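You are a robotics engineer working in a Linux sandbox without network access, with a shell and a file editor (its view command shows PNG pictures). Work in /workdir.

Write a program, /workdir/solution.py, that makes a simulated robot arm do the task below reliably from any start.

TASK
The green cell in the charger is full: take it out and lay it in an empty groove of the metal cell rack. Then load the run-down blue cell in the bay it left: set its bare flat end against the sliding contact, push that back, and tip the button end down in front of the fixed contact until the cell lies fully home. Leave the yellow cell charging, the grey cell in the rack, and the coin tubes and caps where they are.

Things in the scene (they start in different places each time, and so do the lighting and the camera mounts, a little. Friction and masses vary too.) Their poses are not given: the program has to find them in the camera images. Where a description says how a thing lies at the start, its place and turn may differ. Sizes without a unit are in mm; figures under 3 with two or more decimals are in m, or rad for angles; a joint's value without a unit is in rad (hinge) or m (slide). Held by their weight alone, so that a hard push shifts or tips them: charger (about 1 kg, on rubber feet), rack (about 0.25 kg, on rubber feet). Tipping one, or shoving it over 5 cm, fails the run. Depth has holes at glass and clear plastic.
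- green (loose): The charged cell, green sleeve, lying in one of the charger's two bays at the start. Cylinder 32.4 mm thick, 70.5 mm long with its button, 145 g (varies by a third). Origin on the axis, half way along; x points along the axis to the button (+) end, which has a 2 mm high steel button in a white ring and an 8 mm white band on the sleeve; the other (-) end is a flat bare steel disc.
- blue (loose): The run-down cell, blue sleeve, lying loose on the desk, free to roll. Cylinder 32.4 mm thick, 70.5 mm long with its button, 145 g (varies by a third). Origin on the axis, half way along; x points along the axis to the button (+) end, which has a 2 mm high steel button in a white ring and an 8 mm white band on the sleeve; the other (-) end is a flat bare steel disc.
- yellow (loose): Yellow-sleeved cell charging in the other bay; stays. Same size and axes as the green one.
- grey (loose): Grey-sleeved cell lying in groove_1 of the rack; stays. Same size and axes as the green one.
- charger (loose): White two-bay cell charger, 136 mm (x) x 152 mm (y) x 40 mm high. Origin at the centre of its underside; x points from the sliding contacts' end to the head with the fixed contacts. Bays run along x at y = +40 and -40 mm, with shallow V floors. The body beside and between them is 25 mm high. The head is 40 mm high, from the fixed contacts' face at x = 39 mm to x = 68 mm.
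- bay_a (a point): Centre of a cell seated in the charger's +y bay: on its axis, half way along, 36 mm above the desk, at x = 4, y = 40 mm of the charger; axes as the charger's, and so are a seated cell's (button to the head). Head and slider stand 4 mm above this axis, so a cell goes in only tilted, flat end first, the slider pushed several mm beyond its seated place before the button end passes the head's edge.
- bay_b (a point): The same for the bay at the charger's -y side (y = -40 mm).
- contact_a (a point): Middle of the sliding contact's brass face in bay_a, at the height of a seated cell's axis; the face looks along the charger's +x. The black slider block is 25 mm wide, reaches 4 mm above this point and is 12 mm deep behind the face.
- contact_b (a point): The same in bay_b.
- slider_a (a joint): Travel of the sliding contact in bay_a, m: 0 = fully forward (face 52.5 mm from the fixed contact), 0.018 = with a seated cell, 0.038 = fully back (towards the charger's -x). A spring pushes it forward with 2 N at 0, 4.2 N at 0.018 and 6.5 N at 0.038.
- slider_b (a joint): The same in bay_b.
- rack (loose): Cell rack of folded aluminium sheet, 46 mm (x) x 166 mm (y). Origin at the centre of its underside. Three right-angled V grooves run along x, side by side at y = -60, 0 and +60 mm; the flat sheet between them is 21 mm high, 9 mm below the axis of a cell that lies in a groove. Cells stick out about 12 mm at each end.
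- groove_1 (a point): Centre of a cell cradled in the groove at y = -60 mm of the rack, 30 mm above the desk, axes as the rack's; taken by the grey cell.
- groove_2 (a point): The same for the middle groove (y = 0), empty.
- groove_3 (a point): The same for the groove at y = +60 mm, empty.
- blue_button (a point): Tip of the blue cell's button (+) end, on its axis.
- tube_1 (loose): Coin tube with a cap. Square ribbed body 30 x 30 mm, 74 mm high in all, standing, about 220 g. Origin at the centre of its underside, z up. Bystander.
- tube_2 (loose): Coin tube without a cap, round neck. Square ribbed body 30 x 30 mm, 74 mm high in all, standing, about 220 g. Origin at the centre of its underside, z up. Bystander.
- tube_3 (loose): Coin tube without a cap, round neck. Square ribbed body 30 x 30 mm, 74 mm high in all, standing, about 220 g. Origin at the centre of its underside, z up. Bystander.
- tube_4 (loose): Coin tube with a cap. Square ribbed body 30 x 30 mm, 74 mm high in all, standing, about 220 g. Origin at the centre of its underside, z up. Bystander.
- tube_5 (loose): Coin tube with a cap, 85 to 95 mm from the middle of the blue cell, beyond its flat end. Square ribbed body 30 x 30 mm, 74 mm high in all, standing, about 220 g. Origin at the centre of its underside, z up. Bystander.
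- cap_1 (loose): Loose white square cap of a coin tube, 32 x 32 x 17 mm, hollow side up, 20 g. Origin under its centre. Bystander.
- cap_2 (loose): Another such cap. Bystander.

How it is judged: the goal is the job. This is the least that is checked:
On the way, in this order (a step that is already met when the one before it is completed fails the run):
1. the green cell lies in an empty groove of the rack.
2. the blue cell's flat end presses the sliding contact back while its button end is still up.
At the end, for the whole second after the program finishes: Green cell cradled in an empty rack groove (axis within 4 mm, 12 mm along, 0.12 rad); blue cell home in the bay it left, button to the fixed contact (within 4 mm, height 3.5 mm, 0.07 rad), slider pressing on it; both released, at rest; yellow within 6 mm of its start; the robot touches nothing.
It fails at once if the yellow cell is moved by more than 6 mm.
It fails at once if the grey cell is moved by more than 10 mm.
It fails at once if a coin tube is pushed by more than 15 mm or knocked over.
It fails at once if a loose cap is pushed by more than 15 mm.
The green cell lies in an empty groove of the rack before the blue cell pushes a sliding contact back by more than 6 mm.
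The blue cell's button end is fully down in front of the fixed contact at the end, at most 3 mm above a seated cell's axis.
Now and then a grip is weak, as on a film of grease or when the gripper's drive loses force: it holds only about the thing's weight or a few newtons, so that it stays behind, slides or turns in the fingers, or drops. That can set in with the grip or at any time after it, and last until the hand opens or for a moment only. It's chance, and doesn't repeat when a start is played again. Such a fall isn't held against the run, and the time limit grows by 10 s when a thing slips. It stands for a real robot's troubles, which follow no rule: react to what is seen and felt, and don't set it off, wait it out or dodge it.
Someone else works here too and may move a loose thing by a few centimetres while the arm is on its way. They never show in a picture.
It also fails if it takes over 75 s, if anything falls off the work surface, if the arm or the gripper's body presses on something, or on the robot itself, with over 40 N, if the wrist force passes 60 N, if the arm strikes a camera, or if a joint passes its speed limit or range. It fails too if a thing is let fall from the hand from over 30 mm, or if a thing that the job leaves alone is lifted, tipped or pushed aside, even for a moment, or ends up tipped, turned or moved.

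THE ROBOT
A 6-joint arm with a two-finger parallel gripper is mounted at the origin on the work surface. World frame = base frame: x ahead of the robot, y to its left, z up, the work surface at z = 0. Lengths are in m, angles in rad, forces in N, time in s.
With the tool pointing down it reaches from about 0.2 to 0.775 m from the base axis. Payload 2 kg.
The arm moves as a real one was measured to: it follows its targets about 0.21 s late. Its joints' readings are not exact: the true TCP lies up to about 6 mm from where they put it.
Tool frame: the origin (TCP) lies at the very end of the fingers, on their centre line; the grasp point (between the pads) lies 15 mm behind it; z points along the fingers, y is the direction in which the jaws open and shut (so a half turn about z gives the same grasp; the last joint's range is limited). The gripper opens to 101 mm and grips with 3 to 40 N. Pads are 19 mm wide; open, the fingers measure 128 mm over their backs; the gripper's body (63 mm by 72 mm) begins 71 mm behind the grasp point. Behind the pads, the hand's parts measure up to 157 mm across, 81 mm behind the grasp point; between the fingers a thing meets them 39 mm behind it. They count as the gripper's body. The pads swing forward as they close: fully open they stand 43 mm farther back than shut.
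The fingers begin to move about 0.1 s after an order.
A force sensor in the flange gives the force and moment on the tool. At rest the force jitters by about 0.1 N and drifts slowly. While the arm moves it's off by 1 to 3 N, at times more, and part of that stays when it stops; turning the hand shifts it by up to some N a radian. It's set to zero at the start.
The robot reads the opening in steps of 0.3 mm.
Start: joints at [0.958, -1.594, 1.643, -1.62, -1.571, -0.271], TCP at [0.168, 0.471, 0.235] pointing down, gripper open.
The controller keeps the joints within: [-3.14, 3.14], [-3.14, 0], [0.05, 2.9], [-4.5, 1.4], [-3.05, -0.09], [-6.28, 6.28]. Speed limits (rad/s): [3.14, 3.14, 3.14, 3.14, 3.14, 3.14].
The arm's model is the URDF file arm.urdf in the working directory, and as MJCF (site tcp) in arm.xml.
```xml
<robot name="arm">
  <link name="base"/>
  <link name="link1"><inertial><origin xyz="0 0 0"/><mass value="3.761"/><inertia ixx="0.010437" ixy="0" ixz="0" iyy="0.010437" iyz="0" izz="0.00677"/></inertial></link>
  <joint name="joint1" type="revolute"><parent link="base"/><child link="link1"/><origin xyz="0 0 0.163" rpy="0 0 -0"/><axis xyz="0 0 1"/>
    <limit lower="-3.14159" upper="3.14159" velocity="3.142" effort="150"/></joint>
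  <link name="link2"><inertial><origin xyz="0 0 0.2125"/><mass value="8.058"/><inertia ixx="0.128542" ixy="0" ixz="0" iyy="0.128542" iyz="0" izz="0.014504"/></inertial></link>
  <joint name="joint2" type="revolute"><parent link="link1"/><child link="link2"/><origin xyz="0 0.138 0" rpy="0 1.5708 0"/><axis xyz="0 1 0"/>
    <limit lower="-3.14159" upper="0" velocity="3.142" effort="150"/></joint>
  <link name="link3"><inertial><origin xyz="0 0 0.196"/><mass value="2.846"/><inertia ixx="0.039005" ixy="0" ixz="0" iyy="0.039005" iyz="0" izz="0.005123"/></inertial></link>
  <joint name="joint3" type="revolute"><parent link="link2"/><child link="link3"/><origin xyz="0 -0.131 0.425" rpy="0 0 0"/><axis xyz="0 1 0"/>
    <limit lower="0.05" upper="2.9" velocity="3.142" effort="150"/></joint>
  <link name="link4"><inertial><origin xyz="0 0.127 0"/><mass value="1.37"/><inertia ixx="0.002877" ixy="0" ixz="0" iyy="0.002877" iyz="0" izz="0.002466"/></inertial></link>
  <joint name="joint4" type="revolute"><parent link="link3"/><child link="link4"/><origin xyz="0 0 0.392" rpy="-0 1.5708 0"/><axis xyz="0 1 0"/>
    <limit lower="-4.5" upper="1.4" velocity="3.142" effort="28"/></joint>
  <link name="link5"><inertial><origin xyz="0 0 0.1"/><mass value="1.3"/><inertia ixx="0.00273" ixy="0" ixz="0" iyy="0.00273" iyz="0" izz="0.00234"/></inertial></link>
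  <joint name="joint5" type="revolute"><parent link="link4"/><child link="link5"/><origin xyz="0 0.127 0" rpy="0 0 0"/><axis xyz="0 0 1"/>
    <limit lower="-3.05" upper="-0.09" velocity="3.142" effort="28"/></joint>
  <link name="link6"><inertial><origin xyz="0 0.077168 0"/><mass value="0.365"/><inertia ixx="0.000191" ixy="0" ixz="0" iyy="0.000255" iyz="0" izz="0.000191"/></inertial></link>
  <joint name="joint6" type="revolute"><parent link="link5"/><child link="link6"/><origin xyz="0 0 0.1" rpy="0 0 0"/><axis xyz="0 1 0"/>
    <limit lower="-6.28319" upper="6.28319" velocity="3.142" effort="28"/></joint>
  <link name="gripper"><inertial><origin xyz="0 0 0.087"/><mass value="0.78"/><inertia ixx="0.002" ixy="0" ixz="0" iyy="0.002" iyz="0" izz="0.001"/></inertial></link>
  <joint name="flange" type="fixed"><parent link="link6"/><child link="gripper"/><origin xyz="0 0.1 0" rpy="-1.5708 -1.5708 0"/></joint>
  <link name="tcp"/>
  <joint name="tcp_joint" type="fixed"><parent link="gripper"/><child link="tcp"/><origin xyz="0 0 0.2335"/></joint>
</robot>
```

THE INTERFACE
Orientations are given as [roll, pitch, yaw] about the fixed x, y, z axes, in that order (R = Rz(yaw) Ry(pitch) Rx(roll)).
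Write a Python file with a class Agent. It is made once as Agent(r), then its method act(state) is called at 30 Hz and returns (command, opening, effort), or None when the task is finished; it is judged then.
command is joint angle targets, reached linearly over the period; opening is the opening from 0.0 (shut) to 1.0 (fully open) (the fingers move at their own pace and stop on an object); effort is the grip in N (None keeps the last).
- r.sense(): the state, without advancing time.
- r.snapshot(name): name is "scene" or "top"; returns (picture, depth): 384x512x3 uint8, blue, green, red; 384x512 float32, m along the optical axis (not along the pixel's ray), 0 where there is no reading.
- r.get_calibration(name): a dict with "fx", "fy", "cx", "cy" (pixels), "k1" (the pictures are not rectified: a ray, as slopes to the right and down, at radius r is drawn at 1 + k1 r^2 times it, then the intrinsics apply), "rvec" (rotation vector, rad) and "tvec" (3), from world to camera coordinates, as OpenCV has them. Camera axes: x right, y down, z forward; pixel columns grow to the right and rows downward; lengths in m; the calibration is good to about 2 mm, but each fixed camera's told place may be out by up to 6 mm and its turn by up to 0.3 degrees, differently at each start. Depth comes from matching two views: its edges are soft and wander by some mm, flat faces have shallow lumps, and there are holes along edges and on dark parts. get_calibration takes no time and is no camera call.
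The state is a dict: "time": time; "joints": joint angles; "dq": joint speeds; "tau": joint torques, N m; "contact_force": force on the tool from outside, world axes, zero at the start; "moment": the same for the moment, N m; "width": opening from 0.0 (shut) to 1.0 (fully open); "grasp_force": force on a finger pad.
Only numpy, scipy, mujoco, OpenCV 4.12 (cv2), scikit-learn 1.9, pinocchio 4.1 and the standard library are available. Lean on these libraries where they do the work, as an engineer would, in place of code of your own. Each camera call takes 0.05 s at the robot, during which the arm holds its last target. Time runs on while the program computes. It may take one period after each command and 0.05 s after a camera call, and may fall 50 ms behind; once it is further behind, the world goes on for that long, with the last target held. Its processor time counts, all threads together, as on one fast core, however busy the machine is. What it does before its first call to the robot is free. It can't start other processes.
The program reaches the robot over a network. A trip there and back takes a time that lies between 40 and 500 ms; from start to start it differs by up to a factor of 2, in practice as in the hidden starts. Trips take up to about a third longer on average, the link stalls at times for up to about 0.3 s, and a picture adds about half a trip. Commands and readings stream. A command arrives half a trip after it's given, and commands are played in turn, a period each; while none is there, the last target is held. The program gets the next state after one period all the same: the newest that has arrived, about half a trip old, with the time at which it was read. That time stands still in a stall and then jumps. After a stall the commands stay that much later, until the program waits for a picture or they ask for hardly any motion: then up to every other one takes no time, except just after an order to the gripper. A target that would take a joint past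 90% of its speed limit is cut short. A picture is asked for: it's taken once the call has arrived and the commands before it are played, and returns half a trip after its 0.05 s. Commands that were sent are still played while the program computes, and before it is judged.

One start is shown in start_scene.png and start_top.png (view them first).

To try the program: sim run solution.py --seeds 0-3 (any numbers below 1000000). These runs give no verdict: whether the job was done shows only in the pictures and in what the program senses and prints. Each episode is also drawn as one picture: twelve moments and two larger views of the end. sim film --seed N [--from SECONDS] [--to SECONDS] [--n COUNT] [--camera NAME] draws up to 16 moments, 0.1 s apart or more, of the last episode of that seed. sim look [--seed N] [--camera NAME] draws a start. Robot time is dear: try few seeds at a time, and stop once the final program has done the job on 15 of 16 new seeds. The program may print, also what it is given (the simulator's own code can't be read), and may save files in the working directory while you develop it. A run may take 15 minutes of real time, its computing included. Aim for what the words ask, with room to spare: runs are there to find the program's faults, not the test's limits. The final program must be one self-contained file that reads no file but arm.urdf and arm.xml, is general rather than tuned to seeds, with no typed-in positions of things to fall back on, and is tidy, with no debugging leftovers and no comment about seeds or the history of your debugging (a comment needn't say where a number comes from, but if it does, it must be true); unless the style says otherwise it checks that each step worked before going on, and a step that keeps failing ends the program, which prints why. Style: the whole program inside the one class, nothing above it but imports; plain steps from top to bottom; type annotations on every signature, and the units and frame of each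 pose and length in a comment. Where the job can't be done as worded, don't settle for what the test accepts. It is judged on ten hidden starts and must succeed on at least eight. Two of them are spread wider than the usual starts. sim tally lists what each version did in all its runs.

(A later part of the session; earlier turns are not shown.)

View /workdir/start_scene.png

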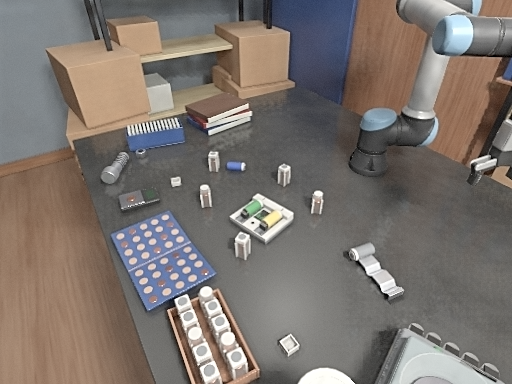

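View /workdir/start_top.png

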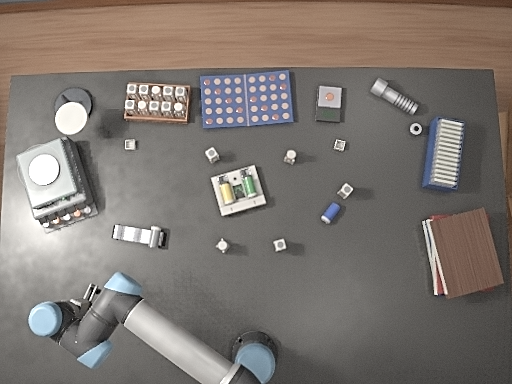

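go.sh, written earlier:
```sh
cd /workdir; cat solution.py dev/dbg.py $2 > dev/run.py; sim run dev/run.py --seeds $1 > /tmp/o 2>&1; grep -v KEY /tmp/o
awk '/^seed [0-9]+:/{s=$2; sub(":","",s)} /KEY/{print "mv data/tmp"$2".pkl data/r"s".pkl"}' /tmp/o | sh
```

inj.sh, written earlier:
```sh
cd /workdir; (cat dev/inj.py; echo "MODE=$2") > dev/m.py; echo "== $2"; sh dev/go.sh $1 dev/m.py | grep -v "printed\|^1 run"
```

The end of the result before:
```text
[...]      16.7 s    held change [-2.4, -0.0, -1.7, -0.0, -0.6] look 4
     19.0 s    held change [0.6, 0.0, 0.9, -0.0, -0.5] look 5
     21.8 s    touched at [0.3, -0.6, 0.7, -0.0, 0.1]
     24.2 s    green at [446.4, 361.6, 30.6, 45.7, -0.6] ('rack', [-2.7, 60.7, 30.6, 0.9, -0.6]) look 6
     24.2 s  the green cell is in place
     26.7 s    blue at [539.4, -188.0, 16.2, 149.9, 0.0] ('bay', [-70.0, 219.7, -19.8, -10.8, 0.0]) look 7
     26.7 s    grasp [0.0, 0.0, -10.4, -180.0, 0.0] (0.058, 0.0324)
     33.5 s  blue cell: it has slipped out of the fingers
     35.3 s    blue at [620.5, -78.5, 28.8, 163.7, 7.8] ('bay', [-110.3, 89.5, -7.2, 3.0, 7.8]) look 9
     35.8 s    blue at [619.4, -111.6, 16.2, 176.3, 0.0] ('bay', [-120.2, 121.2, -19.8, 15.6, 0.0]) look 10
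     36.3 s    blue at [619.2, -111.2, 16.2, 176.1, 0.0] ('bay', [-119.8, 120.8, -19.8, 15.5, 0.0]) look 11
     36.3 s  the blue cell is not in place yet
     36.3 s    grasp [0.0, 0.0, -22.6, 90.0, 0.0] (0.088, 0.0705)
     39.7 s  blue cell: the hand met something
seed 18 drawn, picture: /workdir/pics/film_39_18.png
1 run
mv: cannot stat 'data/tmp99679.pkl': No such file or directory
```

```bash
cd /workdir && cat -n solution.py | sed -n 1,480p
```

```bash
cd /workdir && cat -n solution.py | sed -n 480,960p
```

```bash
cd /workdir && ls dev data pics | head -120; cat dev/go.sh dev/inj.sh dev/dbg.py dev/end.py dev/off.py; sim film --seed 18 --from 36 --to 40
```

```text
     1	from collections.abc import Callable, Generator, Iterator
     2	from itertools import product
     3	from typing import Any
     4	
     5	import cv2
     6	import mujoco
     7	import numpy as np
     8	from numpy.typing import ArrayLike
     9	from scipy.interpolate import CubicSpline
    10	from scipy.spatial.transform import Rotation
    11	
    12	
    13	class Agent:
    14	    """Moves the green cell from the charger to the rack, then loads the blue cell in its bay.
    15	
    16	    job() lists the steps; they are generators that yield once per control period.
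    17	    Poses are 4x4 matrices in m. "World" is the base frame as the top camera sees it: the scene
    18	    camera and the arm are both lined up with it before a cell is grasped. A cell's frame has x
    19	    towards its button and z as near to up as it can be.
    20	    """
    21	
    22	    RATE = 30  # Hz
    23	    TRIES = 4  # for each step
    24	    RADIUS, HALF = 0.0162, 0.03525  # m: a cell's radius and half its length
    25	    BAYS = np.array([[0.004, 0.04, 0.036], [0.004, -0.04, 0.036]])  # m, charger frame
    26	    GROOVES = np.array([[0, -0.06, 0.03], [0, 0, 0.03], [0, 0.06, 0.03]])  # m, rack frame
    27	    SLIDER_FACE, SLIDER_TOP = -0.0135, 0.040  # m, charger frame: its x with no travel, and its z
    28	    ENTRY_TILT, ENTRY_RIM = 0.45, 0.031  # rad; m above the desk: lowest point of an entering cell
    29	    STROKE = 0.101  # m between the open pads
    30	    LIGHT_GRIP, FIRM_GRIP = 10.0, 35.0  # N
    31	    DOWN = np.diag([1.0, -1.0, -1.0, 1.0])  # the tool's pose pointing down a frame's z axis
    32	    TRAVEL_Z = 0.125  # m, world: TCP height at which a held cell clears the coin tubes
    33	    LEAN = 0.55  # rad: tilt of the hand for pictures
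    34	    REACH = 0.80  # m from the base axis within which things are looked for
    35	    TINTED = 80  # level in a tint image above which a pixel may belong to a cell
    36	    MAP_CORNER, MAP_STEP = np.array([-0.1, -0.8]), 0.005  # m, world: the height map's grid
    37	    MAP_SIZE = (200, 320)  # squares along x and y
    38	    ON_DESK = (0.01, 0.01, 0, 0, 0, 0.1)  # m and rad, own frame: play of a thing that stands level
    39	
    40	    class Setback(Exception):
    41	        """A step did not work; the message says why."""
    42	
    43	    def __init__(self, r: Any) -> None:
    44	        cv2.setNumThreads(1)
    45	        self.robot = r
    46	        self.model = mujoco.MjModel.from_xml_path("arm.xml")
    47	        self.data = mujoco.MjData(self.model)
    48	        self.cameras = {name: self.load_camera(name) for name in ("top", "scene")}
    49	        self.views: list[dict] = []  # the latest pictures: top, then scene
    50	        self.backdrop: dict[str, np.ndarray] = {}  # top camera: where other things have a tint
    51	        self.state: dict = {}
    52	        self.history: list[dict] = []  # all states so far
    53	        self.joints = np.zeros(0)  # rad, as last commanded
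    54	        self.opening, self.effort = self.STROKE, self.LIGHT_GRIP  # m and N, as last commanded
    55	        self.offset = np.zeros(3)  # m, world: the true TCP less the one the joints give
    56	        self.charger_offset: np.ndarray | None = None  # m, world: the same at the charger
    57	        self.seen_offset = np.zeros(3)  # m, world: the same as the last pictures showed it
    58	        self.charger, self.rack = np.eye(4), np.eye(4)  # m, world
    59	        self.cells: dict[str, np.ndarray] = {}  # m, world: each cell's last known pose
    60	        self.bay = self.BAYS[0]  # m, charger frame: the green cell's bay
    61	        self.seated = self.BAYS[0]  # m, charger frame: where pictures put a cell that is home there
    62	        self.held: np.ndarray | None = None  # m, tool frame: pose of the cell in the hand
    63	        self.held_width = 0.0  # m between the pads on that cell
    64	        self.rest = 0.0  # m, world: height at which its middle would lie if it fell
    65	        self.steps = self.job()
    66	
    67	    def act(self, state: dict) -> tuple[np.ndarray, float, float] | None:
    68	        """Advance the job by one period."""
    69	        self.state = state
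    70	        self.history.append(state)
    71	        if not len(self.joints):
    72	            self.joints = np.array(state["joints"])
    73	        try:
    74	            next(self.steps)
    75	        except StopIteration:
    76	            return None
    77	        except self.Setback as why:
    78	            self.say(f"giving up: {why}")
    79	            return None
    80	        return self.joints, self.opening / self.STROKE, self.effort
    81	
    82	    def say(self, text: str) -> None:
    83	        """Print a line of progress."""
    84	        print(f"{self.state['time']:5.1f} s  {text}")
    85	
    86	    # ------------------------------------------------------------------ the job
    87	
    88	    def job(self) -> Iterator[None]:
    89	        """All steps, in order."""
    90	        yield from self.survey()
    91	        self.align_cameras()
    92	        yield from self.align_hand()
    93	        yield from self.transfer("green", self.lay_in_rack, self.lies_in_rack)
    94	        yield from self.locate("blue")
    95	        yield from self.transfer("blue", self.load_in_bay, self.lies_home)
    96	        self.say("done")
    97	
    98	    def survey(self) -> Iterator[None]:
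    99	        """Find everything with the top camera; if that fails, swing the arm aside and try again."""
   100	        try:
   101	            self.find_all(0.6)
   102	        except self.Setback as why:
   103	            self.say(str(why))
   104	            yield from self.move(self.pose(yaw=0.5) @ self.tool())
   105	            yield from self.wait_for_arm()
   106	            self.find_all(0.45)
   107	
   108	    def align_cameras(self) -> None:
   109	        """Correct the scene camera's pose so that it sees things where the top camera does."""
   110	        scene = self.views[1]
   111	        loaded = self.charger_model() + self.cell_model("green", self.pose(self.bay))
   112	        tries = self.charger @ self.grid([0.03, 0.03, 0, 0, 0, 0], 0.002)  # m, world
   113	        seen, _ = self.search([scene], loaded, self.charger, tries)  # m, world
   114	        scene["pose"] = scene["pose"] @ seen @ np.linalg.inv(self.charger)
   115	        things = [(loaded, self.charger), (self.rack_model(), self.rack),
   116	                  (self.cell_model("blue"), self.cells["blue"])]
   117	        model = [(shape, scene["pose"] @ pose @ at)  # m, scene camera frame
   118	                 for shapes, pose in things for shape, at in shapes]
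   119	        mount, _ = self.fit([scene], model, np.linalg.inv(scene["pose"]),  # m, world
   120	                            [0.006] * 3 + [0.004] * 3)
   121	        self.cameras["scene"]["pose"] = scene["pose"] @ mount @ scene["pose"]
   122	
   123	    def align_hand(self) -> Iterator[None]:
   124	        """Learn where the hand really is: show it to both cameras beside the charger, then touch
   125	        the top of the green cell with the shut fingers for its height."""
   126	        self.opening = 0.0
   127	        for aside in (0.09, 0.13, 0.05):  # m from the charger's middle
   128	            yield from self.peek(self.charger[:2, 3], None, aside)
   129	            if not self.find_hand(0.024):
   130	                continue
   131	            self.offset = self.seen_offset.copy()
   132	            self.refresh()
   133	            green = self.find_cell(self.views, "green")  # m, world
   134	            self.seated = (np.linalg.inv(self.charger) @ green)[:3, 3]
   135	            self.cells["green"] = self.charger @ self.pose(self.bay)
   136	            above = self.cells["green"] @ self.pose([0, 0, self.RADIUS + 0.007])  # m, world
   137	            yield from self.hover(self.nearer_way(above @ self.DOWN, self.tool()))
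   138	            if self.moved(self.charger_model(), self.charger) is None:
   139	                break
   140	        else:
   141	            raise self.Setback("the hand cannot be lined up with the charger")
   142	        if not (yield from self.feel_down(0.014)):
   143	            raise self.Setback("the green cell was not felt where it was seen")
   144	        self.offset[2] += self.bay[2] + self.RADIUS - self.tool()[2, 3]
   145	        self.charger_offset = self.offset.copy()
   146	        self.say(f"the hand is {np.round(self.offset * 1000, 1)} mm from where its joints put it")
   147	        yield from self.move(self.pose([0, 0, 0.02]) @ self.tool(), 0.1)
   148	
   149	    def transfer(self, tint: str, place: Callable[[], Iterator[None]],
   150	                 arrived: Callable[[np.ndarray], bool]) -> Iterator[None]:
   151	        """Pick a cell up and place it, from wherever it ends up, until it is seen to be there."""
   152	        for _ in range(self.TRIES):
   153	            try:
   154	                yield from self.pick(tint)
   155	                yield from place()
   156	            except self.Setback as why:
   157	                self.say(f"{tint} cell: {why}")
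   158	                yield from self.recover(tint)
   159	            yield from self.locate(tint)
   160	            if arrived(self.cells[tint]):
   161	                self.say(f"the {tint} cell is in place")
   162	                return
   163	            self.say(f"the {tint} cell is not in place yet")
   164	        raise self.Setback(f"the {tint} cell is not in place after {self.TRIES} tries")
   165	
   166	    def locate(self, tint: str) -> Iterator[None]:
   167	        """Get a clear view of a loose cell and note where it lies, once it has stopped."""
   168	        cell, misses = self.cells[tint], 0  # m, world
   169	        yield from self.peek(cell[:2, 3], self.heading(cell))
   170	        for _ in range(15):
   171	            self.refresh()
   172	            try:
   173	                cell = self.find_cell(self.views, tint)
   174	            except self.Setback:
   175	                misses += 1
   176	                if misses == self.TRIES:
   177	                    raise
   178	                yield from self.peek(cell[:2, 3], None, 0.06 + 0.07 * misses * (-1) ** misses)
   179	                continue
   180	            shift = np.linalg.norm(cell[:3, 3] - self.cells[tint][:3, 3])  # m
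   181	            self.cells[tint] = cell
   182	            if shift < 0.006:
   183	                return
   184	            if np.linalg.norm(cell[:2, 3] - self.tool()[:2, 3]) > 0.17:
   185	                yield from self.peek(cell[:2, 3], self.heading(cell))
   186	            else:
   187	                yield from self.wait(0.15)
   188	                self.look()
   189	        raise self.Setback(f"the {tint} cell does not come to rest")
   190	
   191	    def pick(self, tint: str) -> Iterator[None]:
   192	        """Grasp a loose cell and lift it to travel height."""
   193	        cell, seat = self.cells[tint], self.charger @ self.pose(self.bay)  # m, world
   194	        model, anchor = self.cell_model(tint), cell  # what to watch, and its pose (m, world)
   195	        if tint == "green" and self.near(cell, seat, [0.007, 0.005, 0.006], 0.17):
   196	            cell, model, anchor = seat, self.charger_model(), self.charger
   197	        grasp, self.opening, width = self.plan_grasp(cell)  # m, world; m; m
   198	        yield from self.hover(self.pose([0, 0, 0.045]) @ grasp)
   199	        if self.moved(model, anchor) is not None:
   200	            raise self.Setback("it is no longer where it was")
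   201	        yield from self.move(grasp, 0.05, guard=12)
   202	
   203	        self.opening, self.effort = 0.0, self.LIGHT_GRIP
   204	        yield from self.wait_for_fingers()
   205	        self.effort = self.FIRM_GRIP
   206	        yield from self.wait_for_fingers()
   207	        if abs(self.width() - width) > 0.003:
   208	            raise self.Setback(f"the fingers closed to {self.width() * 1000:.0f} mm")
   209	        self.check_force()
   210	        self.held, self.held_width, self.rest = np.linalg.inv(grasp) @ cell, width, cell[2, 3]
   211	
   212	        yield from self.move(self.pose([0, 0, 0.025]) @ grasp, 0.04, guard=25)
   213	        yield from self.rise()
   214	        if width > 2.5 * self.RADIUS:
   215	            raise self.Setback("it could only be taken by its ends")
   216	
   217	    def lay_in_rack(self) -> Iterator[None]:
   218	        """Lay the held green cell in the empty groove with more room, button along the rack's x."""
   219	        for _ in range(self.TRIES):
   220	            yield from self.present("green", self.rack @ self.pose(self.GROOVES[1]))
   221	            obstacles = self.obstacles(self.cell_pose(), with_rack=False)  # m, world
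   222	            seats = [self.rack @ self.pose(groove) for groove in self.GROOVES[1:]]  # m, world
   223	            rooms = [self.clearance(self.holding(seat), 0.044, self.held_width, obstacles)  # m
   224	                     for seat in seats]
   225	            seat = seats[np.argmax(rooms)]
   226	            yield from self.hover(self.holding(self.pose([0, 0, 0.035]) @ seat))
   227	            if self.moved(self.rack_model(), self.rack) is None:
   228	                break
   229	        else:
   230	            raise self.Setback("the rack does not stay put")
   231	        self.check_grip("green")
   232	        yield from self.put_down("green", seat)
   233	
   234	    def load_in_bay(self) -> Iterator[None]:
   235	        """Set the held blue cell against the slider, push that back, and tip the cell home."""
   236	        for _ in range(self.TRIES):
   237	            yield from self.present("blue", self.charger @ self.pose(self.bay))
   238	            yield from self.hover(self.pose([0, 0, 0.03]) @ self.in_bay(-0.010))
   239	            if self.moved(self.charger_model(), self.charger) is None:
   240	                break
   241	        else:
   242	            raise self.Setback("the charger does not stay put")
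   243	        before = self.check_grip("blue")  # m, tool frame
   244	        self.check_force()
   245	        entry, self.rest = self.in_bay(-0.010), self.bay[2]  # m, world
   246	        yield from self.move(entry, 0.04, guard=12)
   247	
   248	        # The charger can slide on the desk under little more than the spring's force. So the
   249	        # slider goes only 5 mm past its seated place, and the flat end rubs down on it, not up.
   250	        try:
   251	            late = yield from self.feel_slider()  # m
   252	            yield from self.move(self.in_bay(late + 0.023), 0.025, guard=14)
   253	            yield from self.wait_for_arm()
   254	            self.look()
   255	            if not self.near(self.find_held("blue"), before, [0.0055] * 3, 0.17):
   256	                raise self.Setback("it has slipped in the fingers")
   257	        except self.Setback:
   258	            if self.carrying():
   259	                yield from self.move(entry, 0.04, guard=14)
   260	            raise
   261	
   262	        # The spring takes the cell the last 2.5 mm to the fixed contact when the fingers open.
   263	        tipping = [self.in_bay(late + 0.023, left) for left in np.linspace(1, 0, 9)]  # m, world
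   264	        seat = self.charger @ self.pose(self.bay - [late + 0.0025, 0, 0])  # m, world
   265	        try:
   266	            yield from self.follow(tipping, 1.3, guard=18)
   267	            yield from self.put_down("blue", seat)
   268	        except self.Setback:
   269	            if self.carrying():
   270	                yield from self.let_go("blue")
   271	            raise
   272	
   273	    def feel_slider(self) -> Generator[None, None, float]:
   274	        """Push the tilted cell against the slider. Returns how much later than foreseen (m) its
   275	        spring was met, from the step in the force."""
   276	        yield from self.wait(0.2)
   277	        first = len(self.history)
   278	        yield from self.move(self.in_bay(0.016), 0.022, guard=14)
   279	        for _ in range(self.RATE):
   280	            if np.linalg.norm((self.tool(self.state["joints"]) - self.tool())[:3, 3]) < 0.002:
   281	                break
   282	            yield
   283	        states, start, ahead = self.history[first:], self.in_bay(0), self.charger[:3, 0]  # m, world
   284	        travel = np.array([(start - self.tool(s["joints"]))[:3, 3] @ ahead for s in states])  # m
   285	        force = np.array([s["contact_force"] @ ahead for s in states])  # N
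   286	        fits = []
   287	        for late in np.arange(-0.009, 0.0121, 0.00025):  # m
   288	            spring = (travel > late) * (2 + 118 * (travel - late))  # N
   289	            terms = np.c_[spring, np.ones(len(spring))]
   290	            solution = np.linalg.lstsq(terms, force)[0]
   291	            misfit = np.sum((terms @ solution - force) ** 2) + (late / 0.005) ** 2
   292	            fits.append((misfit, late, solution[0]))
   293	        _, late, share = min(fits)
   294	        if share < 0.5:
   295	            raise self.Setback("the slider's spring was not felt")
   296	        self.say(f"the slider was met {late * 1000:+.1f} mm from where it was foreseen")
   297	        return float(late)
   298	
   299	    def in_bay(self, travel: float, left: float = 1.0) -> np.ndarray:
   300	        """Tool pose (m, world) at which the held cell's flat end holds the slider back by travel
   301	        (m), with the share left of its tipping still to do."""
   302	        tilt, rim = self.ENTRY_TILT * left, self.ENTRY_RIM - 0.004 * (1 - left)  # rad; m
   303	        x = self.SLIDER_FACE - travel + (self.SLIDER_TOP - rim) * np.tan(tilt)  # m, charger frame
   304	        lowest = self.charger @ self.pose([x, self.bay[1], rim], pitch=-tilt)  # m, world
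   305	        return self.holding(lowest @ self.pose([self.HALF, 0, self.RADIUS]))
   306	
   307	    def lies_in_rack(self, cell: np.ndarray) -> bool:
   308	        """Whether a cell (m, world) is cradled in a groove that was empty, either way round."""
   309	        seats = [self.rack @ self.pose(groove, yaw)  # m, world
   310	                 for groove, yaw in product(self.GROOVES[1:], (0, np.pi))]
   311	        return any(self.near(cell, seat, [0.009, 0.004, 0.006], 0.17) for seat in seats)
   312	
   313	    def lies_home(self, cell: np.ndarray) -> bool:
   314	        """Whether a cell (m, world) lies in the bay as the green one did."""
   315	        return self.near(cell, self.charger @ self.pose(self.seated), [0.005, 0.004, 0.0025], 0.14)
   316	
   317	    def recover(self, tint: str) -> Iterator[None]:
   318	        """After a setback, get the hand empty; a cell that is still in it is laid on the desk."""
   319	        for _ in range(self.TRIES):
   320	            yield from self.wait(0.4)
   321	            if not self.carrying():
   322	                break
   323	            self.held_width = min(self.held_width, self.width() + 0.0015)
   324	            try:
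   325	                yield from self.lay_on_desk(tint)
   326	                return
   327	            except self.Setback as why:
   328	                self.say(f"{tint} cell: {why}")
   329	                if self.cell_pose()[2, 3] < self.rest + 0.015:
   330	                    break
   331	        else:
   332	            raise self.Setback(f"the {tint} cell cannot be put down")
   333	        if self.held is not None:
   334	            self.cells[tint], self.held = self.cell_pose(), None
   335	        if self.opening == 0 and self.width() > 0.002:
   336	            yield from self.open_fingers()
   337	
   338	    def lay_on_desk(self, tint: str) -> Iterator[None]:
   339	        """Put the held cell down on the nearest free part of the desk."""
   340	        yield from self.peek(self.tool()[:2, 3], self.heading(self.tool()), 0.0)
   341	        if self.held_width < 2.5 * self.RADIUS:
   342	            self.held = self.find_held(tint)
   343	        # The hand leans by 0.5 rad at most; the desk does the rest of the levelling.
   344	        turned = np.arcsin(self.held[2, 0])  # rad
   345	        pitch = turned - np.clip(turned, -0.5, 0.5)  # rad
   346	        yaw = self.heading(self.tool() @ self.pose(yaw=self.heading(self.held)))  # rad, world
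   347	        height = self.HALF * abs(np.sin(pitch)) + self.RADIUS * np.cos(pitch)  # m
   348	        seat = self.pose([*self.free_spot(), height], yaw, pitch)  # m, world
   349	        yield from self.move(self.raised(self.holding(seat)), 0.25)
   350	        yield from self.move(self.holding(self.pose([0, 0, 0.03]) @ seat), 0.1)
   351	        yield from self.put_down(tint, seat)
   352	
   353	    # ------------------------------------------------------------------ parts of steps
   354	
   355	    def peek(self, place: np.ndarray, yaw: float | None, aside: float = 0.06) -> Iterator[None]:
   356	        """Take pictures with the hand aside (m) of a place (x, y in m, world), leaning so that the
   357	        arm is out of the top camera's way. yaw (rad, world) is the hand's turn for the next step;
   358	        with None it shows its broad side."""
   359	        bearing = np.arctan2(place[1], place[0])  # rad, world
   360	        radius = np.clip(np.hypot(*place), 0.3, 0.72)  # m
   361	        away = bearing - np.interp(radius, [0.55, 0.72], [0.85, 1.7])  # rad, world
   362	        spin = 0.0 if yaw is None else yaw - away  # rad
   363	        frame = (self.pose(yaw=bearing) @ self.pose([radius, 0, self.TRAVEL_Z], away - bearing)
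   364	                 @ self.pose([aside, 0, 0], pitch=self.LEAN))  # m, world
   365	        if self.held is None:
   366	            tool = self.nearer_way(frame @ self.pose(yaw=spin) @ self.DOWN, self.tool())  # m, world
   367	        else:  # The scene camera gets nearly a side view of the cell.
   368	            eye = np.linalg.inv(self.cameras["scene"]["pose"] @ frame)[:3, 3]  # m, in frame
   369	            askew = (spin - np.arctan2(eye[1], eye[0])) % np.pi - np.pi / 2  # rad
   370	            tool = frame @ self.pose(yaw=spin - askew + np.clip(askew, -0.4, 0.4)) @ self.DOWN
   371	        yield from self.rise()
   372	        yield from self.move(tool, 0.38 if self.held is None else 0.28)
   373	        yield from self.wait_for_arm()
   374	        self.look()
   375	        self.update_offset(place)
   376	
   377	    def update_offset(self, place: np.ndarray) -> None:
   378	        """Keep the arm lined up with the pictures around a place (x, y in m, world)."""
   379	        if self.charger_offset is None:
   380	            return
   381	        if np.linalg.norm(place - self.charger[:2, 3]) < 0.1:
   382	            self.offset = self.charger_offset
   383	        elif self.find_hand(0.009):
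   384	            # Keep the height that was felt, and stay on the top camera's line of sight to the hand.
   385	            sight = (np.linalg.inv(self.cameras["top"]["pose"]) - self.tool())[:3, 3]  # m, world
   386	            self.offset = self.seen_offset + sight / sight[2] * (self.offset - self.seen_offset)[2]
   387	
   388	    def present(self, tint: str, seat: np.ndarray) -> Iterator[None]:
   389	        """Bring the held cell near its seat (m, world); see how it sits and where things stand."""
   390	        yield from self.peek(seat[:2, 3], self.heading(self.holding(seat)))
   391	        self.refresh()
   392	        self.check_grip(tint)
   393	
   394	    def rise(self) -> Iterator[None]:
   395	        """Go straight up to travel height."""
   396	        if self.tool()[2, 3] < self.TRAVEL_Z - 0.005:
   397	            yield from self.move(self.raised(self.tool()), 0.13)
   398	
   399	    def hover(self, tool: np.ndarray) -> Iterator[None]:
   400	        """Come to a tool pose (m, world) from above and take a last pair of pictures."""
   401	        if not self.near(self.tool(), tool, [0.01, 0.01, 0.03], 0.2):
   402	            yield from self.rise()
   403	            yield from self.move(self.raised(tool))
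   404	        yield from self.move(tool, 0.12)
   405	        yield from self.wait_for_arm()
   406	        self.look()
   407	
   408	    def put_down(self, tint: str, seat: np.ndarray) -> Iterator[None]:
   409	        """Lower the held cell onto its seat (m, world) by touch, and let go."""
   410	        self.rest = seat[2, 3]
   411	        yield from self.move(self.holding(self.pose([0, 0, 0.005]) @ seat), 0.03, guard=14)
   412	        if not (yield from self.feel_down(0.015)):
   413	            raise self.Setback("nothing was felt where it should come to rest")
   414	        yield from self.let_go(tint)
   415	
   416	    def feel_down(self, limit: float) -> Generator[None, None, bool]:
   417	        """Creep down by at most limit (m) and stop on contact; returns whether there was one. The
   418	        grip eases on the way, so that a seat can level the cell between the pads."""
   419	        start, free = self.tool(), np.inf  # m, world; N upward without contact
   420	        depth, stamp = 0.0, -1.0  # m below the start; s
   421	        while self.force(1)[2] - free < 6:
   422	            self.check_width()
   423	            if depth > limit:
   424	                return False
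   425	            if self.state["time"] > stamp:  # No progress while the link is stalled.
   426	                depth, stamp = depth + 0.005 / self.RATE, self.state["time"]
   427	            if depth > 0.001:  # The arm, which lags, is about at the start by now.
   428	                free = self.force(3)[2] if np.isinf(free) else free
   429	                self.effort = max(self.effort - 2.5, self.LIGHT_GRIP)
   430	            self.joints = self.solve(self.pose([0, 0, -depth]) @ start, self.joints)
   431	            yield
   432	        self.joints = np.array(self.state["joints"])
   433	        return True
   434	
   435	    def let_go(self, tint: str) -> Iterator[None]:
   436	        """Release the held cell where it is."""
   437	        self.cells[tint], self.held = self.cell_pose(), None
   438	        yield from self.wait(0.1)
   439	        yield from self.open_fingers()
   440	
   441	    def open_fingers(self) -> Iterator[None]:
   442	        """Open just enough to be clear of what is between the pads."""
   443	        self.opening = min(self.width() + 0.012, self.STROKE)
   444	        yield from self.wait_for_fingers()
   445	
   446	    # ------------------------------------------------------------------ checks on the grip
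   447	
   448	    def check_grip(self, tint: str) -> np.ndarray:
   449	        """The held cell's pose (m, tool frame) in the latest pictures. A slide that stands out
   450	        from the noise is allowed for from now on; a cell that cannot be placed is a setback."""
   451	        self.check_width()
   452	        seen = self.find_held(tint)  # m, tool frame
   453	        if abs(seen[0, 3]) > 0.022 or abs(seen[2, 0]) > 0.22 or seen[2, 3] > -0.002:
   454	            raise self.Setback("it has slipped in the fingers")
   455	        along, _, up = (np.linalg.inv(self.held) @ seen)[:3, 3]  # m, cell frame
   456	        self.held = self.held @ self.pose([along * (abs(along) > 0.003), 0, up * (up < -0.004)])
   457	        return seen
   458	
   459	    def check_width(self) -> None:
   460	        """Make sure the held cell is still between the pads. If not, the hand must not come down
   461	        on it: it stops descending, and opens if the cell lies within the fingers' reach."""
   462	        if self.held is None or self.width() > self.held_width - 0.0035:
   463	            return
   464	        above = self.pose([0, 0, 0.008]) @ self.tool(self.state["joints"])  # m, world
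   465	        if self.tool()[2, 3] < min(above[2, 3], self.TRAVEL_Z - 0.01):
   466	            self.joints = self.solve(above, self.state["joints"])
   467	        if self.cell_pose()[2, 3] < self.rest + 0.028:
   468	            self.opening = self.held_width + 0.012
   469	        raise self.Setback("it has slipped out of the fingers")
   470	
   471	    def check_force(self) -> None:
   472	        """Make sure the pads press as firmly as they were told to."""
   473	        if max(state["grasp_force"] for state in self.history[-3:]) < 0.6 * self.FIRM_GRIP:
   474	            raise self.Setback("the grip is weak")
   475	
   476	    def carrying(self) -> bool:
   477	        """Whether the hand has a cell in it."""
   478	        return self.held is not None and self.opening == 0 and self.width() > 0.015
   479	
   480	    # ------------------------------------------------------------------ planning
```

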